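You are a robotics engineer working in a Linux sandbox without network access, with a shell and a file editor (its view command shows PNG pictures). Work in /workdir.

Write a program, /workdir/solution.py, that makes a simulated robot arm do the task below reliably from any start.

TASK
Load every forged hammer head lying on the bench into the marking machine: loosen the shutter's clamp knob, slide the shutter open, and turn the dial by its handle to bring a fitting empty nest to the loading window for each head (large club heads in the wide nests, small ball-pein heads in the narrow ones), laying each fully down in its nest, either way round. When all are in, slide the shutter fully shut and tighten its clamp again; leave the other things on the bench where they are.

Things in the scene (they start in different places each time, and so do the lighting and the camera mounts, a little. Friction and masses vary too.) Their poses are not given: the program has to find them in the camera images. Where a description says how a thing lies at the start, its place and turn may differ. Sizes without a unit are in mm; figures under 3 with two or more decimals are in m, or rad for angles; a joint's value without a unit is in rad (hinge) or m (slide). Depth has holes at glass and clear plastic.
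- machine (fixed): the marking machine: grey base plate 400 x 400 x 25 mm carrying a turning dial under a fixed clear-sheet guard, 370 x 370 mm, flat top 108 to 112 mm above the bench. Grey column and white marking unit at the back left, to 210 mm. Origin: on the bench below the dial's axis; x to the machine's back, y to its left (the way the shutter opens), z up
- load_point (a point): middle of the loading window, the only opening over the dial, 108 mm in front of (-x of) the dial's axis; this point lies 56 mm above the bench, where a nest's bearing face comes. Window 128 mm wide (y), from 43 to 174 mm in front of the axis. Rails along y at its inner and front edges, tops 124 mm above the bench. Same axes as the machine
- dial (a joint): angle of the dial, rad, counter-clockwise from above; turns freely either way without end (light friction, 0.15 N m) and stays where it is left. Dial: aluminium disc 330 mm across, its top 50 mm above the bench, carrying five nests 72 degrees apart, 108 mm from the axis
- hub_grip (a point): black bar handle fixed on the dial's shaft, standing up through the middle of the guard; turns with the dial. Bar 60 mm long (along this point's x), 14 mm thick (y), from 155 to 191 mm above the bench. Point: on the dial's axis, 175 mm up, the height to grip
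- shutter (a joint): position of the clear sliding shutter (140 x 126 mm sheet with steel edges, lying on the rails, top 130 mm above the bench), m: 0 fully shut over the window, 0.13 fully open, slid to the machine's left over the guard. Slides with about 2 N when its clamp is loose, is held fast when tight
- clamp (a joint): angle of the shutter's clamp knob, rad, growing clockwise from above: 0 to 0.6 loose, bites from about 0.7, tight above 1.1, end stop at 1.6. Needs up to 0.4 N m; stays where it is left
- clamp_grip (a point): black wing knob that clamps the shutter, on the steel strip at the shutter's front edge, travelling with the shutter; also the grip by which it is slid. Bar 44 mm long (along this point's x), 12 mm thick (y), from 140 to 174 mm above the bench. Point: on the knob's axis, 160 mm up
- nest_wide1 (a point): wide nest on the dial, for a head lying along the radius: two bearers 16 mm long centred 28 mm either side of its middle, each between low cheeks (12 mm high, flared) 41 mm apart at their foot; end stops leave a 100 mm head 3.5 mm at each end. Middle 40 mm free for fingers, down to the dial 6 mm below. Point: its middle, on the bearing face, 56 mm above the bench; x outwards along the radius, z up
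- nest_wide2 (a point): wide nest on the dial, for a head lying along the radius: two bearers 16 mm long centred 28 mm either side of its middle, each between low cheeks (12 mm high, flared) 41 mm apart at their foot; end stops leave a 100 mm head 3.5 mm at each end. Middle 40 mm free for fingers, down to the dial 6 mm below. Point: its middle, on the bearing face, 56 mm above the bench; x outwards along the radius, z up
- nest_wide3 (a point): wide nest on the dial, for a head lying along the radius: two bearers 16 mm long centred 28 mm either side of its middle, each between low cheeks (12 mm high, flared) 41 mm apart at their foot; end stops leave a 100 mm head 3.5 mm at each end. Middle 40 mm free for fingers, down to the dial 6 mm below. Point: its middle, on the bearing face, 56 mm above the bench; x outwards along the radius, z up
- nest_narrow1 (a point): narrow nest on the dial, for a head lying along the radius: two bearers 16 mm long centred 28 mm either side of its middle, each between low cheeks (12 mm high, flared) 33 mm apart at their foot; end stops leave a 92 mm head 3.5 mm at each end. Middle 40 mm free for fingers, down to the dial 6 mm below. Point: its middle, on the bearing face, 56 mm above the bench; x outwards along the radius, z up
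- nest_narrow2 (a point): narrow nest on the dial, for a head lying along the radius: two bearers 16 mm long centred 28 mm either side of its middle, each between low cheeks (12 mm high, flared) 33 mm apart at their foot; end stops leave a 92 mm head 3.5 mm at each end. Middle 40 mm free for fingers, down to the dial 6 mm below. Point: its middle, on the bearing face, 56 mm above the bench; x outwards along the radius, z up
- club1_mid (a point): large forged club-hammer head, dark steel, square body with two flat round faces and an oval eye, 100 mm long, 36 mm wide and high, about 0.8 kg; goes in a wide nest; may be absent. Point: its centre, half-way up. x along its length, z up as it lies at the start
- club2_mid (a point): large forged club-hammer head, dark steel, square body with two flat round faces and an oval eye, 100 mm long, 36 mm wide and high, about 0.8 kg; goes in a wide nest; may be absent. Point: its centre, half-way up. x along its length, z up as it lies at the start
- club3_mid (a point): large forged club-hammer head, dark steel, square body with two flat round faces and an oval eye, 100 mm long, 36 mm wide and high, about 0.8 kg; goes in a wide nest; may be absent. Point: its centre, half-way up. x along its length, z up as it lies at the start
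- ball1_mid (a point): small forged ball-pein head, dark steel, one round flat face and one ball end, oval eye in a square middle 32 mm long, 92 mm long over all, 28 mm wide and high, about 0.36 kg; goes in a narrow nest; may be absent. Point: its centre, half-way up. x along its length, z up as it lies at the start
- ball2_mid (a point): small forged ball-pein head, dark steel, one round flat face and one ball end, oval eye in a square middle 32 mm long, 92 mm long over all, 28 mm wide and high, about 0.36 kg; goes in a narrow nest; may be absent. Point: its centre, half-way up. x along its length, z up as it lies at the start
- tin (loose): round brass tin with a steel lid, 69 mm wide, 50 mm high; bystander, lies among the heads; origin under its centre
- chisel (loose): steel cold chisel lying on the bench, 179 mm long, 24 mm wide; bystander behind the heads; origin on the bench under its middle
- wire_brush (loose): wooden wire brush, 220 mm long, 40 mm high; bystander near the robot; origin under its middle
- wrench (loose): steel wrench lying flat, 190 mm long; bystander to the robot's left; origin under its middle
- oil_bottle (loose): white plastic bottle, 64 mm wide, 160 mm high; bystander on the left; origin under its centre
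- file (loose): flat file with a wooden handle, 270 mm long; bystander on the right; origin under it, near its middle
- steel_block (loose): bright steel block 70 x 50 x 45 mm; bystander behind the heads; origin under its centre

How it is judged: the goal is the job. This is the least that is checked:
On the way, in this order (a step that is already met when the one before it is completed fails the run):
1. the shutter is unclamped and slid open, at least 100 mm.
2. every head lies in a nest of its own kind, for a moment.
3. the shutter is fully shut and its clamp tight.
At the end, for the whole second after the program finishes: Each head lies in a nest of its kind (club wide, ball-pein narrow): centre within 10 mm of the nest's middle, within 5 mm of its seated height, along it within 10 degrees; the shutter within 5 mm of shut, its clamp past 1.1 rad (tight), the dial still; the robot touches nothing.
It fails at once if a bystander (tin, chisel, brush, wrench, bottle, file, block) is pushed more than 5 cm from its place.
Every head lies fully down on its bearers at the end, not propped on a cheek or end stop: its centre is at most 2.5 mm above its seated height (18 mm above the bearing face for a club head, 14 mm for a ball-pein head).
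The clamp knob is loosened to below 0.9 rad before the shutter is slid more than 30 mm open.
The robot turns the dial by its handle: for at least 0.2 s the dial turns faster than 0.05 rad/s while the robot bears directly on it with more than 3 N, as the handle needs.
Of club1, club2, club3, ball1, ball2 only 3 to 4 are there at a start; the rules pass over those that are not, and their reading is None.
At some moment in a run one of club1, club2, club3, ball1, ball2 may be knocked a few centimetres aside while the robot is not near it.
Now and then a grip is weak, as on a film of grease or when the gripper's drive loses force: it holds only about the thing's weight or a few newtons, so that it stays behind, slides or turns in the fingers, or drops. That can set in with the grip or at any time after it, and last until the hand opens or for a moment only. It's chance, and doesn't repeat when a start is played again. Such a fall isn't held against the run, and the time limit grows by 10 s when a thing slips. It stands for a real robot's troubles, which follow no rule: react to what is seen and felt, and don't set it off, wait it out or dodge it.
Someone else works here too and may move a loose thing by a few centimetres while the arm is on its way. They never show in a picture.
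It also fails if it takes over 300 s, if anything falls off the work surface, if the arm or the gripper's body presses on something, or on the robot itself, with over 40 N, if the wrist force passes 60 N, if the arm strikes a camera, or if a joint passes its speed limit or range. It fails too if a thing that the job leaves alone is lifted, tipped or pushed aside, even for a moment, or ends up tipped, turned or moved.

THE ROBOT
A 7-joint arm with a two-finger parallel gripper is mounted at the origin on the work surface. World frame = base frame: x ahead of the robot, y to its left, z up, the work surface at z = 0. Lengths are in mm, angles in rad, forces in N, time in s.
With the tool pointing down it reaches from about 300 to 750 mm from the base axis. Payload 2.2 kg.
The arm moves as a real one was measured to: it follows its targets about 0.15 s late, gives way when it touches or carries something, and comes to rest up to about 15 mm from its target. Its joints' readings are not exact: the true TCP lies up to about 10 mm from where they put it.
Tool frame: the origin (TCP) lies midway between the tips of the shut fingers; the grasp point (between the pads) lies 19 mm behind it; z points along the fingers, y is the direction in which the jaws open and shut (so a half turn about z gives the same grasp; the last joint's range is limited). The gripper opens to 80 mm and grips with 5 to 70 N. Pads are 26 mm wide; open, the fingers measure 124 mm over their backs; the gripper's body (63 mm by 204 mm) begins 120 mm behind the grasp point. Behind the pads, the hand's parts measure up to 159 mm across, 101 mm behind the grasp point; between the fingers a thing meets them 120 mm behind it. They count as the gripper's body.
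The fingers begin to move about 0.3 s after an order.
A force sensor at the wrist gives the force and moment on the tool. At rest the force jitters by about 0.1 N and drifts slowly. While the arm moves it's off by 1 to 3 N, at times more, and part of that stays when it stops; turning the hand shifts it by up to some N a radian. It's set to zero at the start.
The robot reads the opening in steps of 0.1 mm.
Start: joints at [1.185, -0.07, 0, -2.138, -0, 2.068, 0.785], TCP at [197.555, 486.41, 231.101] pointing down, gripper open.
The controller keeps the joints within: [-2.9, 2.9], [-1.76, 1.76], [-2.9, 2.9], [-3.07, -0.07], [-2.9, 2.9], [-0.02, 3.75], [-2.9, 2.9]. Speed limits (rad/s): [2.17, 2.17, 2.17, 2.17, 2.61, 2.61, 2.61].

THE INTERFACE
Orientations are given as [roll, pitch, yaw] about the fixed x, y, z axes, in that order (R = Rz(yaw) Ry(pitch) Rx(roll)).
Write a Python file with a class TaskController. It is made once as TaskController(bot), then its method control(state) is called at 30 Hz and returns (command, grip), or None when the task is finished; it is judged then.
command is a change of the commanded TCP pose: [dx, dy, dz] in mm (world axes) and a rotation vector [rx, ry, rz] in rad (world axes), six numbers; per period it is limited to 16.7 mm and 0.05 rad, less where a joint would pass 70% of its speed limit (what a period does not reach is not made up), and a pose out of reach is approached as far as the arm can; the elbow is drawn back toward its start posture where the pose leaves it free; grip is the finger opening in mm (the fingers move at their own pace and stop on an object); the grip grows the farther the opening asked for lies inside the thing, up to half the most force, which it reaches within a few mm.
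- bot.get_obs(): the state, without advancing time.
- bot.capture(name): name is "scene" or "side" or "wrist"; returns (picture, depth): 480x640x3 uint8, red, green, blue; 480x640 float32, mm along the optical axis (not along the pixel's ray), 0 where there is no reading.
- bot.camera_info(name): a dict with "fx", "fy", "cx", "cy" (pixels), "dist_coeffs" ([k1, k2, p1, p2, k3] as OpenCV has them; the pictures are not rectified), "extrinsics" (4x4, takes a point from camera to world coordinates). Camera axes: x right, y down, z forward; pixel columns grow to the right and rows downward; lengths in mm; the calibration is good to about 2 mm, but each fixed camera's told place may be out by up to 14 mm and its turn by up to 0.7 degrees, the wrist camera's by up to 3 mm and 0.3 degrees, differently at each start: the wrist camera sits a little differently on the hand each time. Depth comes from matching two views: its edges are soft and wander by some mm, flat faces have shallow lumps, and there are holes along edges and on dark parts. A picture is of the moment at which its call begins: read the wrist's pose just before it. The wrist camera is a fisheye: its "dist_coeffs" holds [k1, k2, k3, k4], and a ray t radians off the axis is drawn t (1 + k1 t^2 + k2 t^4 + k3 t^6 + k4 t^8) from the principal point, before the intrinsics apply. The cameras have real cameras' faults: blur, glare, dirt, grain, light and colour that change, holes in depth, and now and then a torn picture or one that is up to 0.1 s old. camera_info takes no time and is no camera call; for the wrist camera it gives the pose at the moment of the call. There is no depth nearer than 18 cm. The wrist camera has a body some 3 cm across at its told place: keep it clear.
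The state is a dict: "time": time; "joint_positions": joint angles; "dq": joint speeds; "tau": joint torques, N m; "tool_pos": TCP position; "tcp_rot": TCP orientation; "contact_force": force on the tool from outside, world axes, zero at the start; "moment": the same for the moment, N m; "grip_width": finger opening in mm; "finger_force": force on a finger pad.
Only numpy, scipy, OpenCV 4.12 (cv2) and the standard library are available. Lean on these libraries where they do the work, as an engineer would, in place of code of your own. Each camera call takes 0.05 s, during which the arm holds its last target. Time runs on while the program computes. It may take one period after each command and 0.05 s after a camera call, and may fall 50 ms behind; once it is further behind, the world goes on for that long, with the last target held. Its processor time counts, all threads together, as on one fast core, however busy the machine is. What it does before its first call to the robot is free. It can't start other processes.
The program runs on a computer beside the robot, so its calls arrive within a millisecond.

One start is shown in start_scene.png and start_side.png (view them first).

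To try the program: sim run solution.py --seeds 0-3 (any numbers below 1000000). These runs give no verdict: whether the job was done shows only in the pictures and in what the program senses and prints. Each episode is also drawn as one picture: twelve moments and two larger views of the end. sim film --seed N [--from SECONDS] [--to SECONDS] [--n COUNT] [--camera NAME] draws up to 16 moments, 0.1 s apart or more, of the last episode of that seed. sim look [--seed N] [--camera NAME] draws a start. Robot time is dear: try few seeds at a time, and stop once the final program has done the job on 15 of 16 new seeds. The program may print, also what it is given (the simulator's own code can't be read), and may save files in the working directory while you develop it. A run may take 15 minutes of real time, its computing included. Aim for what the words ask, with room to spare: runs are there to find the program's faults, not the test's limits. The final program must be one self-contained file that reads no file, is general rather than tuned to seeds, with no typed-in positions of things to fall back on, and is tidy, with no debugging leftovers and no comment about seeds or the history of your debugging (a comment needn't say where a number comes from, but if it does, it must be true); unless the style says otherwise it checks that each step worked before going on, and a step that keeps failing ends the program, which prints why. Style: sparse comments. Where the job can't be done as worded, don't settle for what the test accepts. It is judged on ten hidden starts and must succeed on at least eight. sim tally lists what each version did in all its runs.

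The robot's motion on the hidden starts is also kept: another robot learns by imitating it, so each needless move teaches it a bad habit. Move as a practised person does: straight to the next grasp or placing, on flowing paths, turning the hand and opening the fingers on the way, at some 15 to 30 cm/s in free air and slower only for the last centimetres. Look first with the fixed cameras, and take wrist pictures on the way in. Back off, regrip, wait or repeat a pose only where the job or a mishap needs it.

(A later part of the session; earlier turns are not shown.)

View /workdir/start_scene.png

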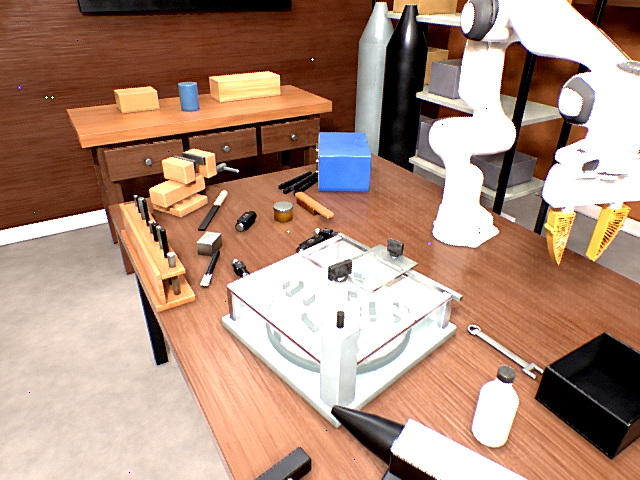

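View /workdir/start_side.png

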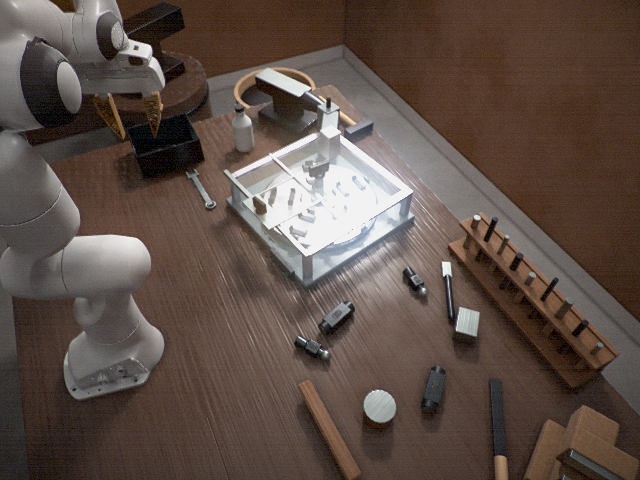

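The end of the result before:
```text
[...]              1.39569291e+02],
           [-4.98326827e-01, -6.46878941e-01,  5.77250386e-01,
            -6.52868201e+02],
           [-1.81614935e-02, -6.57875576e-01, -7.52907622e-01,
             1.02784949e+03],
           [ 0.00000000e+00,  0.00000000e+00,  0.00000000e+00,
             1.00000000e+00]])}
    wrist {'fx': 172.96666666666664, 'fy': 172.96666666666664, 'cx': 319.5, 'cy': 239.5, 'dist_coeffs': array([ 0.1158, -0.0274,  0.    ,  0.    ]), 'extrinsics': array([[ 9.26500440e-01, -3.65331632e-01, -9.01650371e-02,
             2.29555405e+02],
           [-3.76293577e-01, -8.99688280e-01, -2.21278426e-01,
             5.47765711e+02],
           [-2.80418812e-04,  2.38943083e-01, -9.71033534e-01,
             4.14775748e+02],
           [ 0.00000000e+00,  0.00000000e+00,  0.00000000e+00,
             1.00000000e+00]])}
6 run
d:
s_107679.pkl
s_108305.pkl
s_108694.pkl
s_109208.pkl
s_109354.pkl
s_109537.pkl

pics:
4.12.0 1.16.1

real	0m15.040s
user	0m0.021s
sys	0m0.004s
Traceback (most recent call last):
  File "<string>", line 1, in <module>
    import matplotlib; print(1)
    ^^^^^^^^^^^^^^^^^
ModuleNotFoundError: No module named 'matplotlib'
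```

```bash
cd /workdir; cat > u.py <<'E'
import numpy as np, cv2, pickle, glob
K={0:107679,1:108305,2:109354,3:109537,4:109208,5:108694}
def load(i): return pickle.load(open(f'/workdir/d/s_{K[i]}.pkl','rb'))
def km(c): return np.array([[c['fx'],0,c['cx']],[0,c['fy'],c['cy']],[0,0,1.]])
def rays(c):
    g=np.stack(np.meshgrid(np.arange(640.),np.arange(480.)),-1).reshape(-1,1,2)
    if len(c['dist_coeffs'])==4:
        x=(g[:,0]-[c['cx'],c['cy']])/[c['fx'],c['fy']]
        r=np.hypot(*x.T)+1e-9; k=c['dist_coeffs']; t=np.linspace(0,1.75,2000)
        th=np.interp(r,t*(1+k[0]*t**2+k[1]*t**4),t); th=np.minimum(th,1.5)
        u=x*(np.tan(th)/r)[:,None]
    else: u=cv2.undistortPoints(g,km(c),c['dist_coeffs'])[:,0]
    return np.c_[u,np.ones(len(u))].reshape(480,640,3)
def cloud(c,d):
    E=np.array(c['extrinsics']); return (rays(c)*d[...,None])@E[:3,:3].T+E[:3,3]
def proj(c,P):
    E=np.array(c['extrinsics']); p=(P-E[:3,3])@E[:3,:3]; k=c['dist_coeffs']
    if len(k)==4:
        r=np.hypot(p[...,0],p[...,1])+1e-9; t=np.arctan2(r,p[...,2]); s=t*(1+k[0]*t**2+k[1]*t**4)/r
        x,y=p[...,0]*s,p[...,1]*s
    else:
        x,y=p[...,0]/p[...,2],p[...,1]/p[...,2]; r2=x*x+y*y; f=1+k[0]*r2+k[1]*r2**2+k[4]*r2**3
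        x,y=x*f+2*k[2]*x*y+k[3]*(r2+2*x*x),y*f+k[2]*(r2+2*y*y)+2*k[3]*x*y
    return np.stack([x*c['fx']+c['cx'],y*c['fy']+c['cy']],-1)
def ortho(c,im,z,x0,x1,y0,y1,res=1.):
    X,Y=np.meshgrid(np.arange(x1,x0,-res),np.arange(y1,y0,-res),indexing='ij')
    uv=proj(c,np.stack([X,Y,X*0+z],-1)).astype('f4')
    return cv2.remap(im,uv[...,0],uv[...,1],cv2.INTER_CUBIC)
def col(z,lo,hi,valid=None):
    o=cv2.applyColorMap(np.clip((z-lo)/(hi-lo)*255,0,255).astype('u1'),cv2.COLORMAP_TURBO)[...,::-1].copy()
    if valid is not None:o[~valid]=0
    return o
def save(n,im): cv2.imwrite('/workdir/pics/'+n,np.ascontiguousarray(im[...,::-1]))
E
python3 -c "
from u import *
d=load(0)
rows=[]
for c in ('scene','side','wrist'):
    ci,im,dp=d[c][0]
    P=cloud(ci,dp)
    rows.append(np.hstack([im,col(P[...,2],-20,200,dp>0)]))
save('a.png',np.vstack(rows))
t=[load(i)['side'][0][1] for i in range(6)]
save('b.png',np.vstack([np.hstack(t[:3]),np.hstack(t[3:])]))
t=[load(i)['scene'][0][1] for i in range(6)]
save('c.png',np.vstack([np.hstack(t[:3]),np.hstack(t[3:])]))
"
```

View /workdir/pics/a.png

View /workdir/pics/b.png

View /workdir/pics/c.png

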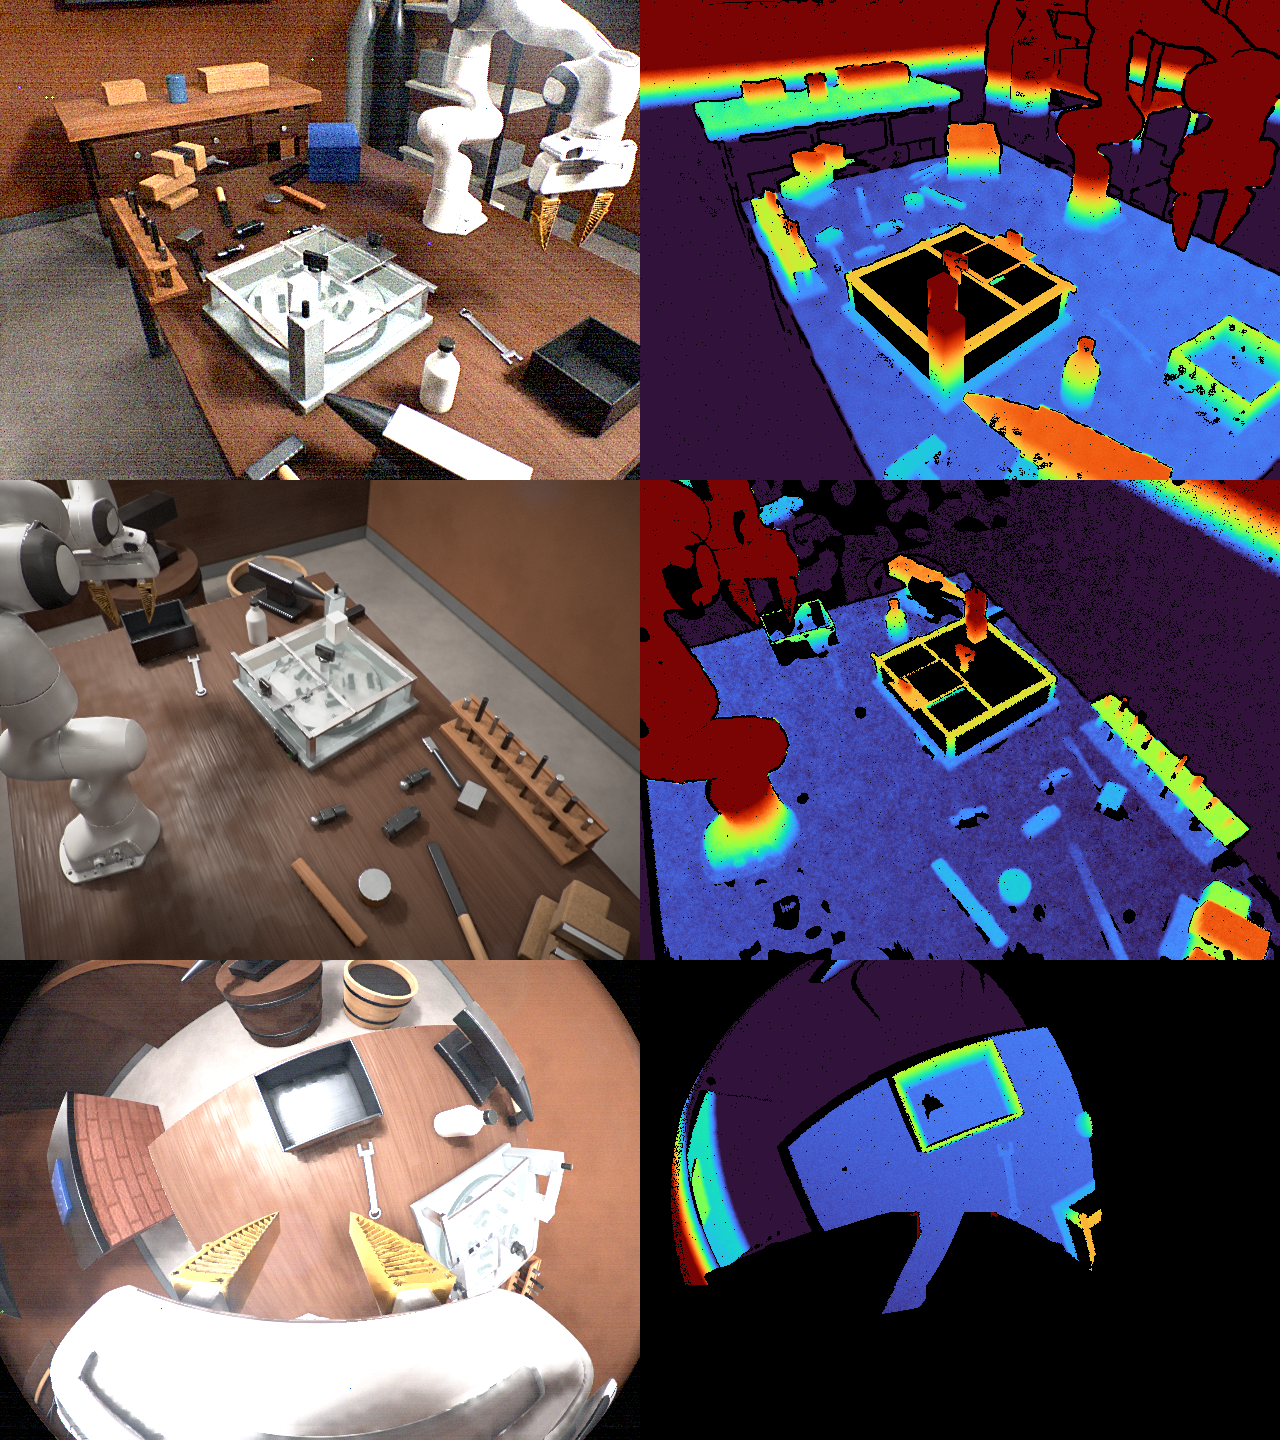

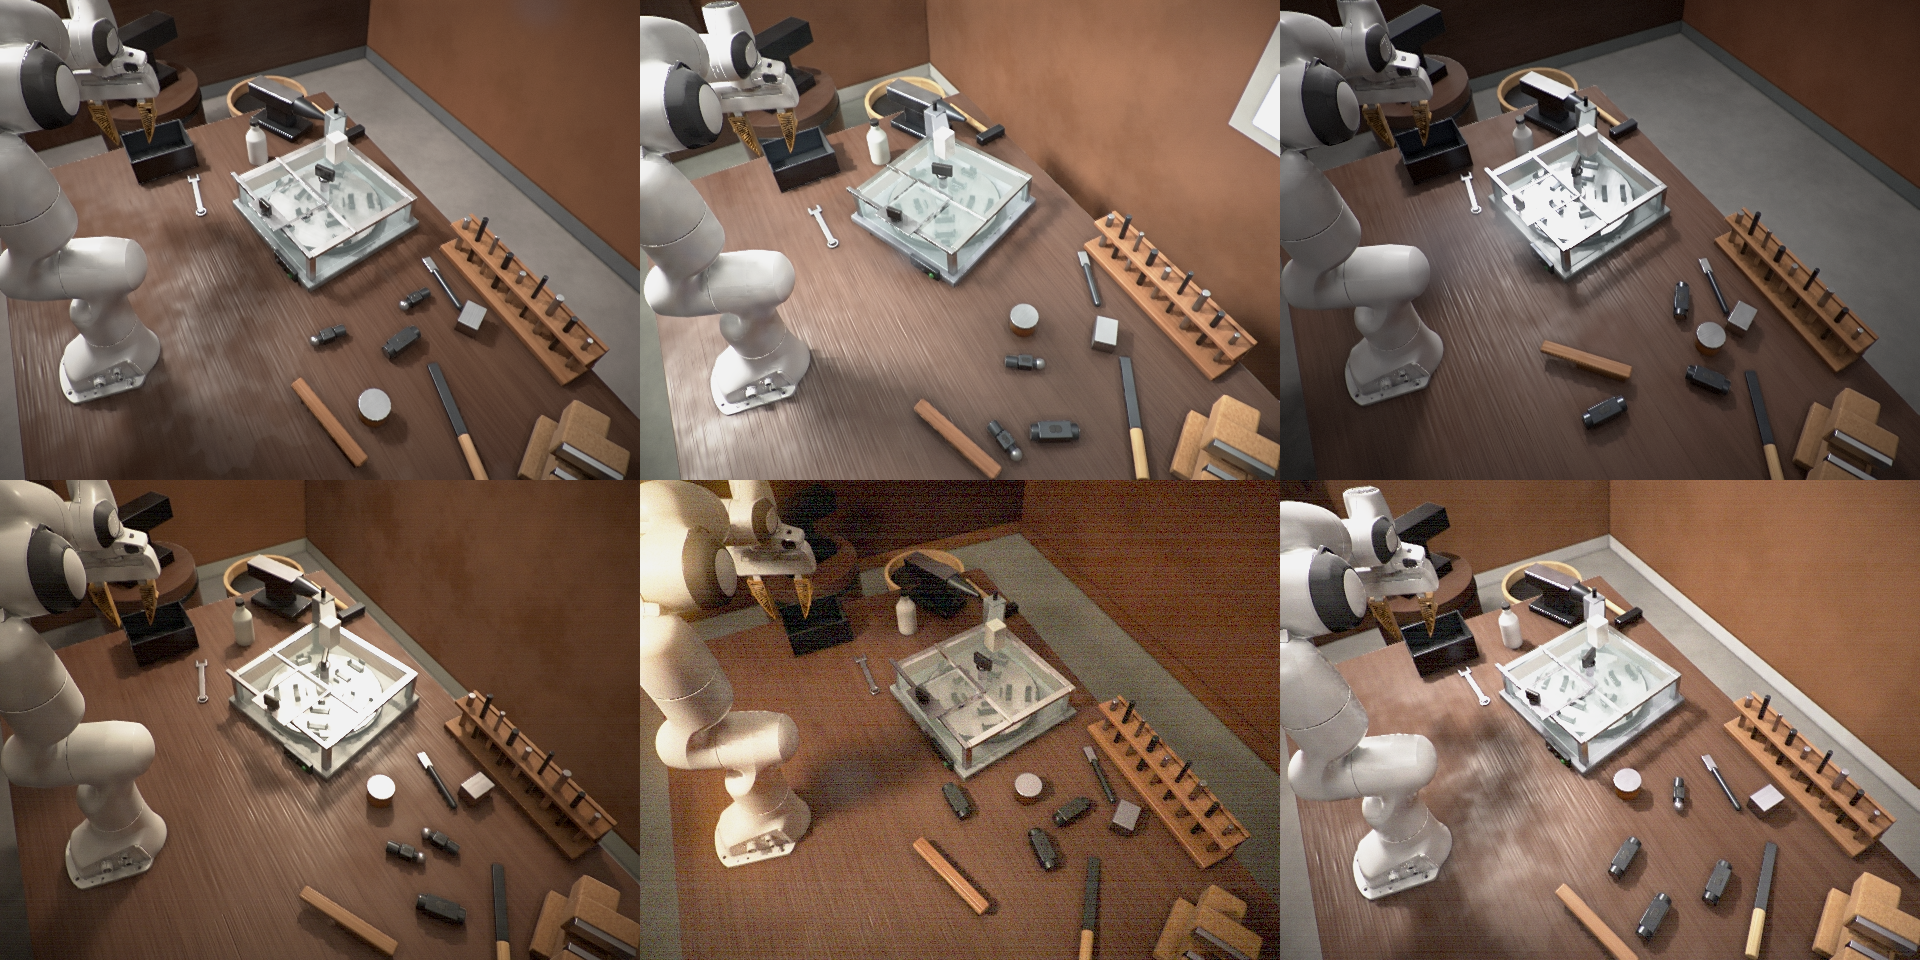

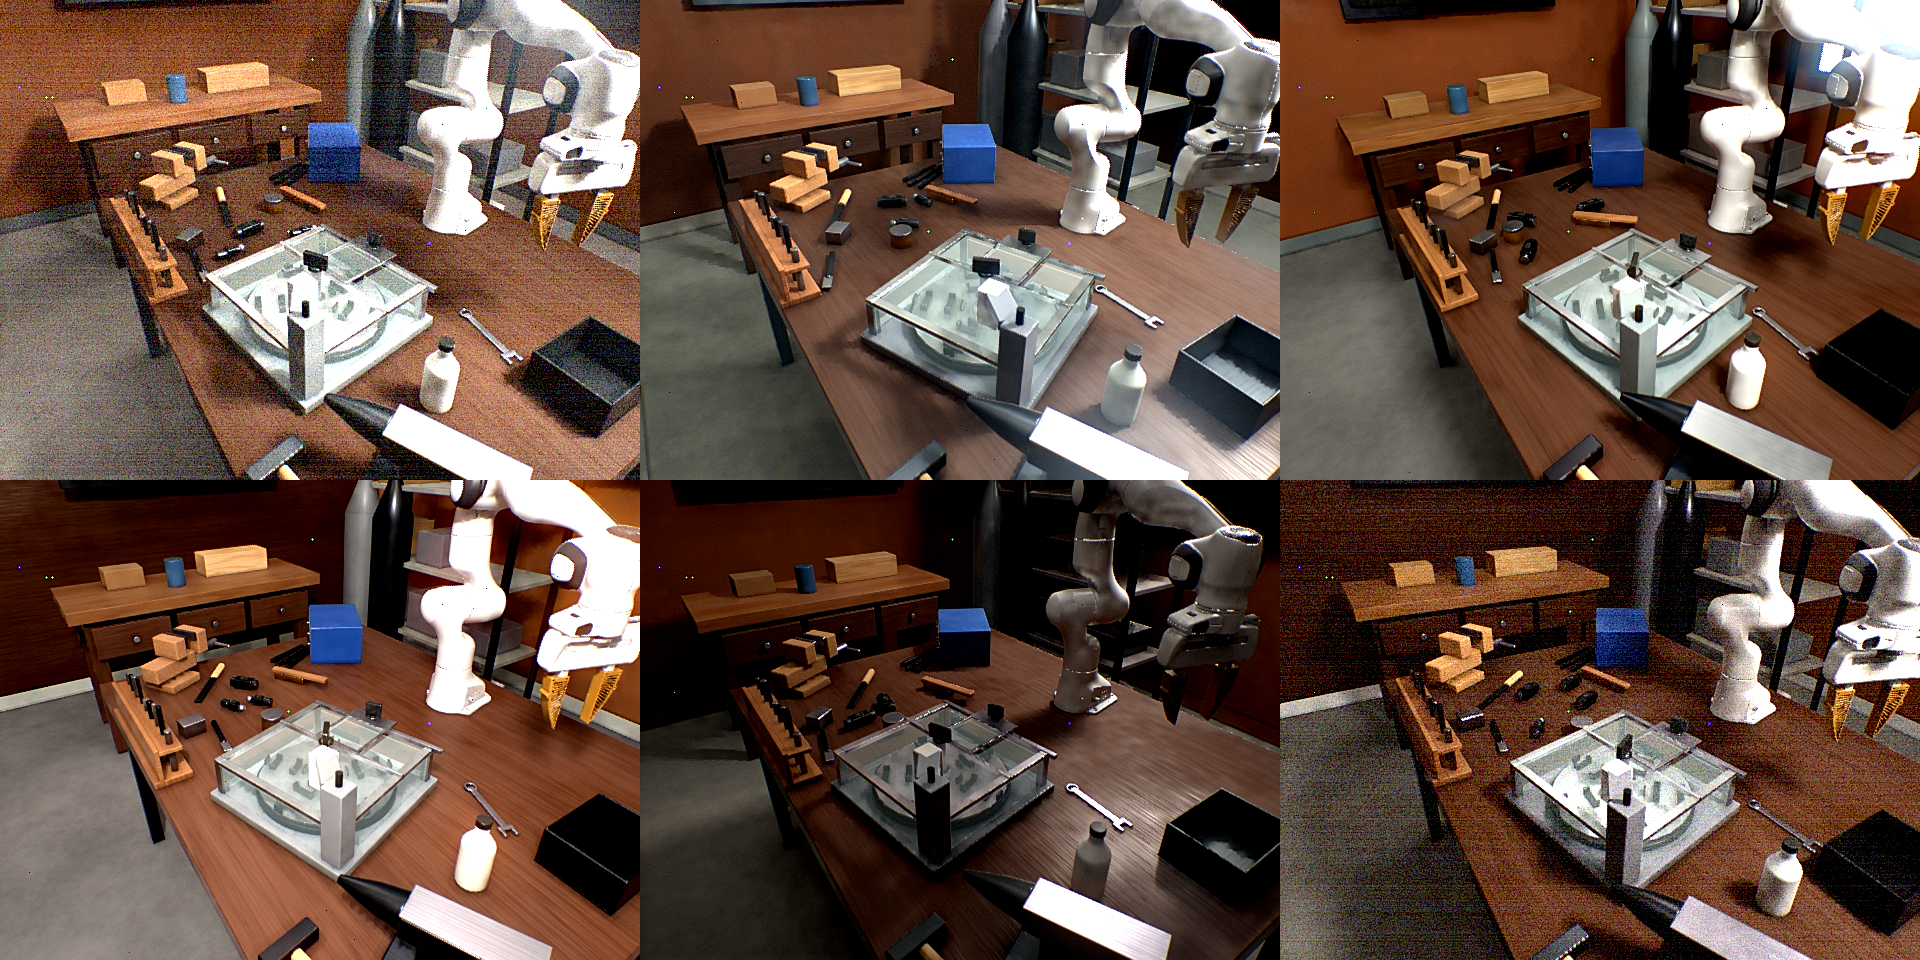

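```bash
cd /workdir; cat >> u.py <<'E'
def hmap(P,x0,x1,y0,y1,res=1.,dil=0):
    H=np.full((int((x1-x0)/res),int((y1-y0)/res)),-100.,'f4')
    i=((x1-P[:,0])/res).astype(int); j=((y1-P[:,1])/res).astype(int)
    ok=(i>=0)&(i<H.shape[0])&(j>=0)&(j<H.shape[1])
    np.maximum.at(H,(i[ok],j[ok]),P[ok,2])
    if dil: H=cv2.dilate(H,np.ones((dil,dil),'u1'))
    return H
E
python3 -c "
from u import *
rows=[]
for i in (0,1,3):
  d=load(i); r=[]
  for c in ('scene','side'):
    ci,im,dp=d[c][0]
    P=cloud(ci,dp)[dp>0]
    H=hmap(P,300,830,-100,450,1,3)
    r.append(col(H,-20,220,H>-99))
  r.append(ortho(ci,im,56,300,830,-100,450))
  rows.append(np.hstack(r))
save('a.png',np.vstack(rows))
rows=[]
for i in range(6):
  d=load(i); r=[]
  for c in ('scene','side'):
    ci,im,dp=d[c][0]
    P=cloud(ci,dp)[dp>0]
    H=hmap(P,200,800,-600,50,2,2)
    r.append(col(H,-20,60,H>-99))
  r.append(ortho(ci,im,25,200,800,-600,50,2))
  rows.append(np.hstack(r))
save('b.png',np.hstack([np.vstack(rows[:3]),np.vstack(rows[3:])]))
"
```

View /workdir/pics/a.png

View /workdir/pics/b.png

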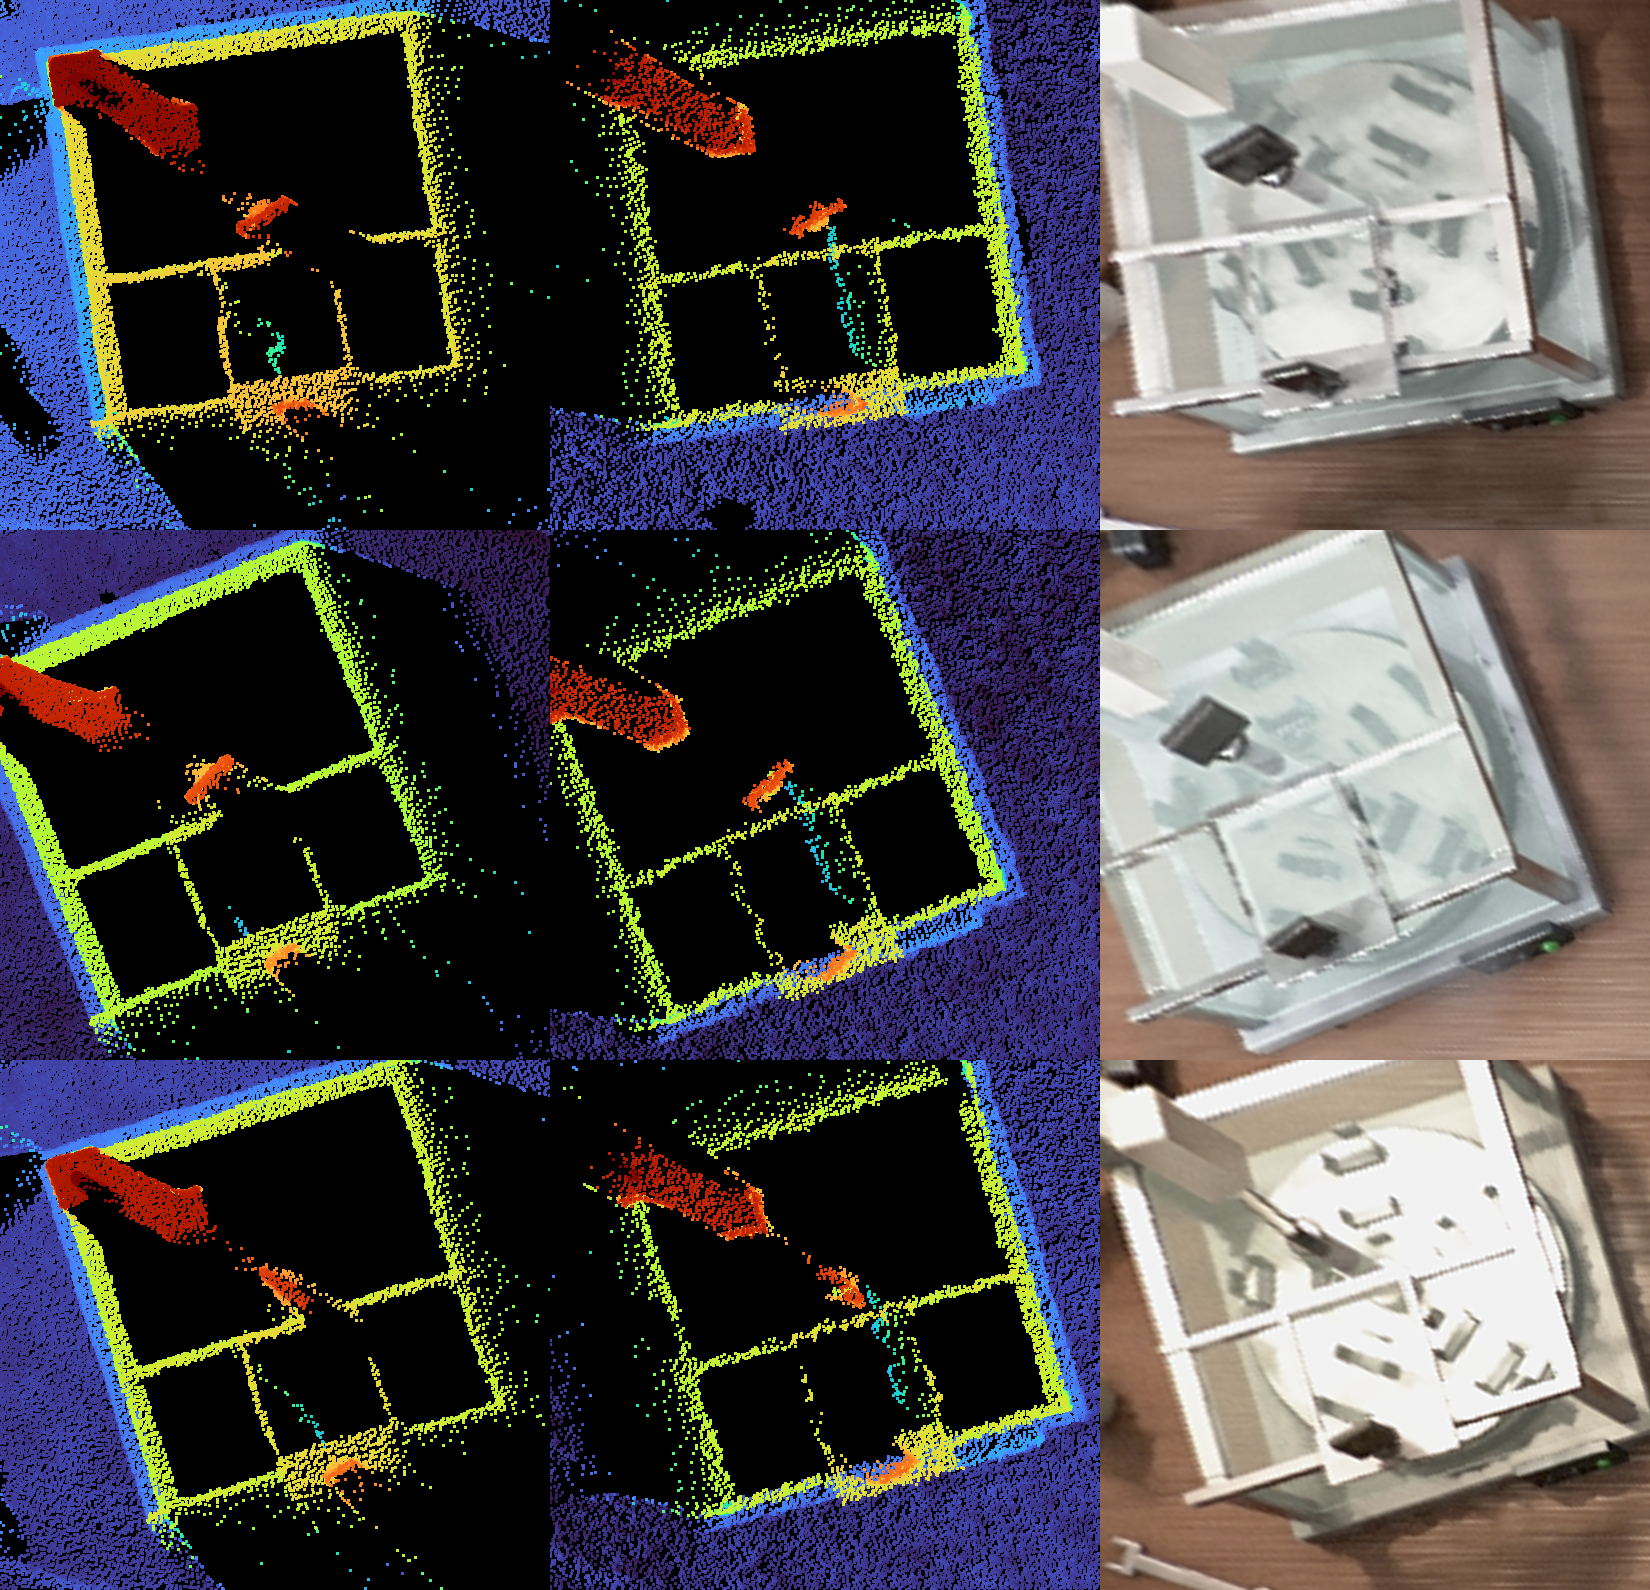

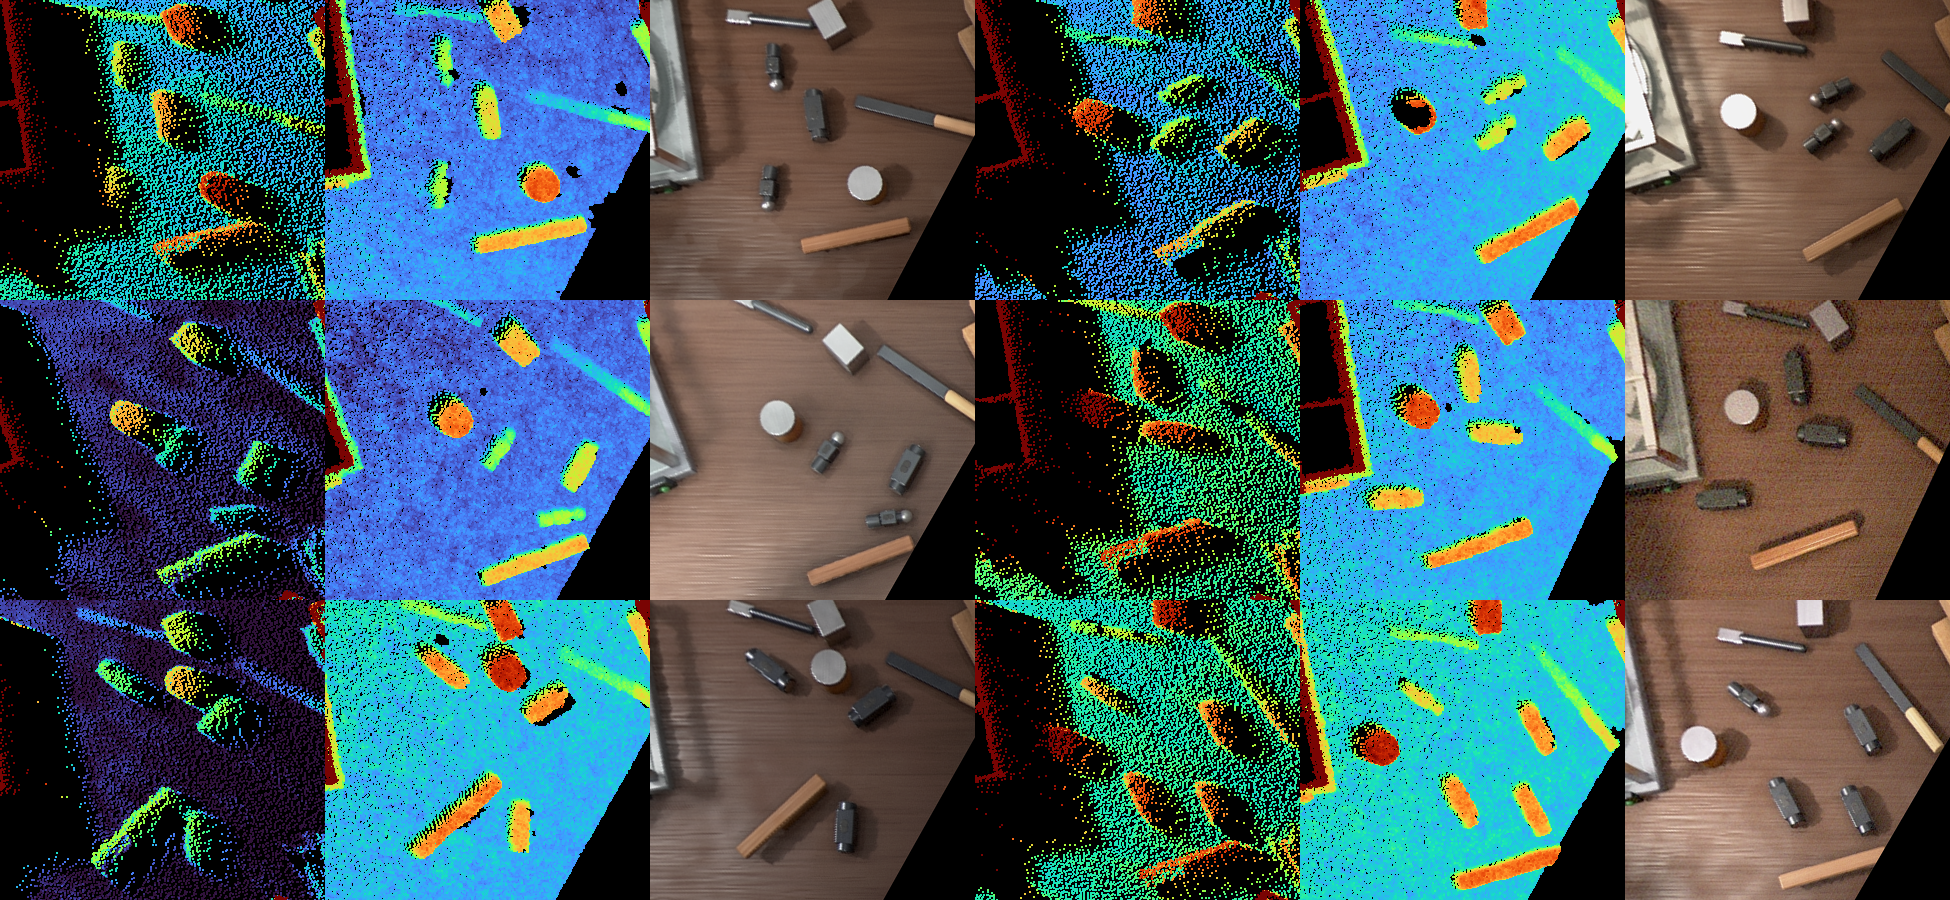

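```bash
cd /workdir; cat > m0.py <<'E'
from u import *
from scipy.optimize import least_squares
def level(P):
    s=P[(abs(P[:,2])<35)&(P[:,0]>150)&(P[:,0]<800)&(abs(P[:,1])<600)][::7]
    A=np.c_[s[:,:2],np.ones(len(s))]; c=np.array([0,0,np.median(s[:,2])])
    for t in (12,6,4,3):
        ok=abs(A@c-s[:,2])<t; c=np.linalg.lstsq(A[ok],s[ok,2],rcond=None)[0]
    return c
def rot(a): return np.array([[np.cos(a),-np.sin(a)],[np.sin(a),np.cos(a)]])
def lev(ci,dp):
    P=cloud(ci,dp)[dp>0]; c=level(P)
    n=np.array([-c[0],-c[1],1]); n/=np.linalg.norm(n)
    R=cv2.Rodrigues(np.cross(n,[0,0,1]))[0]; o=np.array(ci['extrinsics'])[:3,3]
    Q=(P-o)@R.T+o; Q[:,2]-=level(Q)[2]+level(Q)[:2]@[500,0]
    return Q,c
def fd(q):
    x,y=q.T
    return np.min([np.hypot(x-177,np.maximum(abs(y)-180,0)),np.hypot(abs(y)-177,np.maximum(abs(x)-180,0)),np.hypot(x+38,np.maximum(abs(y)-180,0)),np.hypot(x+179,np.maximum(abs(y)-180,0))],0)
def fit(Q):
    s=Q[(Q[:,2]>100)&(Q[:,2]<130)&(Q[:,0]>280)&(Q[:,0]<850)&(Q[:,1]>-150)&(Q[:,1]<520)][:,:2]
    best=None
    for a in (-.3,0,.3,.6):
        r=least_squares(lambda p:fd((s-p[:2])@rot(p[2])),[*np.median(s,0),a],loss='cauchy',f_scale=15,x_scale=[1,1,.005])
        r=least_squares(lambda p:fd((s-p[:2])@rot(p[2])),r.x,loss='cauchy',f_scale=5,x_scale=[1,1,.005])
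        if best is None or r.cost<best.cost: best=r
    return best.x
if __name__=='__main__':
  A={'scene':[],'side':[]}
  for i in range(6):
    d=load(i)
    for c in A:
        ci,im,dp=d[c][0]; Q,pl=lev(ci,dp); p=fit(Q); print(i,c,p.round(3),pl.round(4))
        Q[:,:2]=(Q[:,:2]-p[:2])@rot(p[2]); A[c].append(Q)
  save('a.png',np.hstack([col(H,0,220,H>-99) for H in [hmap(np.vstack(A[c]),-240,240,-240,240,.5,2) for c in A]]))
E
python3 m0.py
```

View /workdir/pics/a.png

```text
0 scene [6.18197e+02 1.85614e+02 1.50000e-01] [-7.9000e-03  8.5000e-03  8.7495e+00]
0 side [6.20015e+02 1.78341e+02 1.57000e-01] [-0.0101  0.0059 -2.0102]
1 scene [5.79745e+02 2.41804e+02 3.89000e-01] [ 2.10000e-03  5.90000e-03 -1.63784e+01]
1 side [5.78971e+02 2.33400e+02 3.82000e-01] [-5.10e-03 -2.10e-03 -8.72e+00]
2 scene [5.71501e+02 2.42512e+02 1.73000e-01] [ 2.00000e-04  1.14000e-02 -1.67023e+01]
2 side [5.74739e+02 2.36810e+02 1.78000e-01] [ 0.0094  0.0054 -3.8521]
3 scene [6.02098e+02 1.72684e+02 3.01000e-01] [ 2.7000e-03 -4.4000e-03 -5.2276e+00]
3 side [6.00174e+02 1.66199e+02 2.90000e-01] [ 3.0000e-03 -1.0700e-02 -7.3809e+00]
4 scene [6.24387e+02 1.47433e+02 1.74000e-01] [-6.00000e-03  7.00000e-04  1.32659e+01]
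4 side [6.13804e+02 1.27879e+02 1.71000e-01] [-0.0052  0.0061  0.3664]
5 scene [5.92951e+02 2.15456e+02 2.10000e-01] [-5.2000e-03 -5.0000e-03  9.2218e+00]
5 side [5.72478e+02 2.05837e+02 2.02000e-01] [2.2000e-03 6.6000e-03 2.4623e+00]
```

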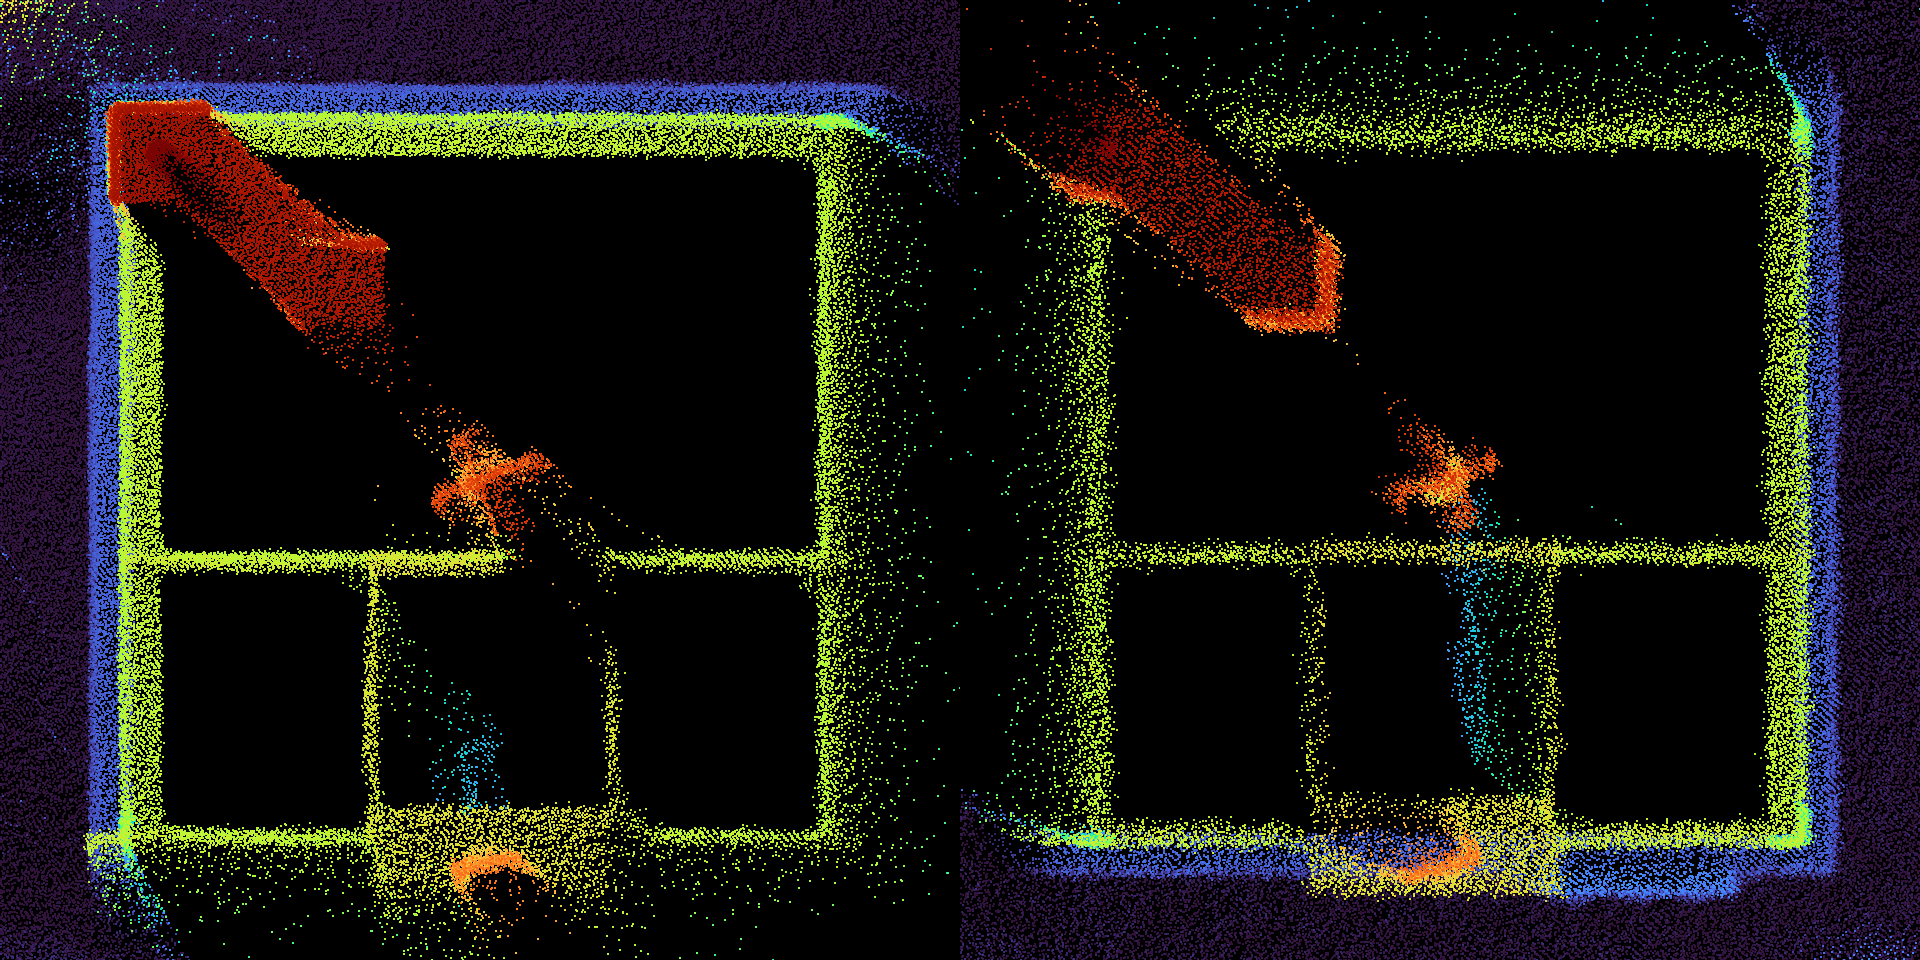

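```bash
cd /workdir; cat > probe1.py <<'E'
import numpy as np, pickle, time, os, sys, cv2
from scipy.spatial.transform import Rotation as Ro
E
sed -n '4,16p' u.py >> probe1.py; sed -n '2,27p' m0.py | sed '/^if __name/,$d' >> probe1.py; cat >> probe1.py <<'E'
def Rd(y): return Ro.from_euler('xyz',[np.pi,0,y])
class TaskController:
    def __init__(s,bot):
        s.bot=bot; s.g=s.run(); s.log=[]; s.pics=[]; s.grip=80
    def control(s,st):
        s.st=st
        c=next(s.g,None)
        if c is None:
            pickle.dump((s.M,s.log,s.pics),open(f'/workdir/d/p1_{s.key}.pkl','wb')); return None
        s.log.append((st,s.p.copy(),s.y))
        return c,s.grip
    def snap(s,tag,c='wrist'):
        st=s.bot.get_obs(); ci=s.bot.camera_info(c); im,dp=s.bot.capture(c); s.pics.append((tag,st,ci,im,dp)); return ci,im,dp
    def go(s,p,y,T,hold=.8):
        p0,y0=s.p.copy(),s.y; n=int(T*30)
        for i in range(1,n+1):
            u=i/n; u=u**3*(10-15*u+6*u*u); pn=p0+(np.array(p)-p0)*u; yn=y0+(y-y0)*u
            c=np.r_[pn-s.p,0,0,yn-s.y]; s.p,s.y=pn,yn; yield c
        for i in range(int(hold*30)): yield np.zeros(6)
        print(s.st['time'],s.p.round(1),(s.st['tool_pos']-s.p).round(1),(Ro.from_euler('xyz',s.st['tcp_rot'])*Rd(s.y).inv()).as_rotvec().round(4),s.st['contact_force'].round(1))
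    def run(s):
        ms=[]
        for c in ('scene','side'):
            ci,im,dp=s.snap(c,c); ms.append(fit(lev(ci,dp)[0]))
            if c=='scene': s.key=int(abs(ci['extrinsics'][0][3])*100)
        M=s.M=np.mean(ms,0); a=M[2]
        W=lambda x,y,z:np.r_[M[:2]+rot(a)@[x,y],z]
        s.p=np.array([197.555, 486.41, 231.101]); s.y=1.185
        for t,p,y,T in [('k1',W(-193,0,240),a+.7,2),('k2',W(-193,0,195),a+1.57,1.5),('k3',W(-193,0,195),a+.3,1.5),('w1',W(-108,0,215),a,1),('h1',W(0,0,225),a,1),('h2',W(0,0,225),a+1.5,1.5),('h3',W(0,0,225),a+3,1.5),('w2',W(-108,0,215),a+3.14,1),
             ('b1',[500,-250,200],0,3),('b2',[500,-250,110],0,1),('b3',[500,-250,110],-1.2,1.5),('b4',[500,-250,70],1,2)]:
            s.grip=40 if t[0] in 'kh' else 60
            yield from s.go(p,y,T); s.snap(t); s.snap(t)
            if t in('k1','b2'): s.snap('side','side')
E
sed -n 1,20p probe1.py | head -5; sim run probe1.py --seeds 2-3
```

```text
import numpy as np, pickle, time, os, sys, cv2
from scipy.spatial.transform import Rotation as Ro
def km(c): return np.array([[c['fx'],0,c['cx']],[0,c['fy'],c['cy']],[0,0,1.]])
def rays(c):
    g=np.stack(np.meshgrid(np.arange(640.),np.arange(480.)),-1).reshape(-1,1,2)
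seed 2: stopped at 0.00 s: the program stopped with an error, or used up its computing time (0.0 s)
  peaks (forces smoothed over 0.04 s; joint_speed as a share of its limit): {'wrist_N': 0.0, 'joint_speed': 0.0}
  printed:
    Traceback (most recent call last):
      File "/workdir/probe1.py", line 16
        from scipy.optimize import least_squares
        ^^^^
    IndentationError: expected an indented block after function definition on line 15
seed 3: stopped at 0.00 s: the program stopped with an error, or used up its computing time (0.0 s)
  peaks (forces smoothed over 0.04 s; joint_speed as a share of its limit): {'wrist_N': 0.0, 'joint_speed': 0.0}
  printed:
    Traceback (most recent call last):
      File "/workdir/probe1.py", line 16
        from scipy.optimize import least_squares
        ^^^^
    IndentationError: expected an indented block after function definition on line 15
2 run
```

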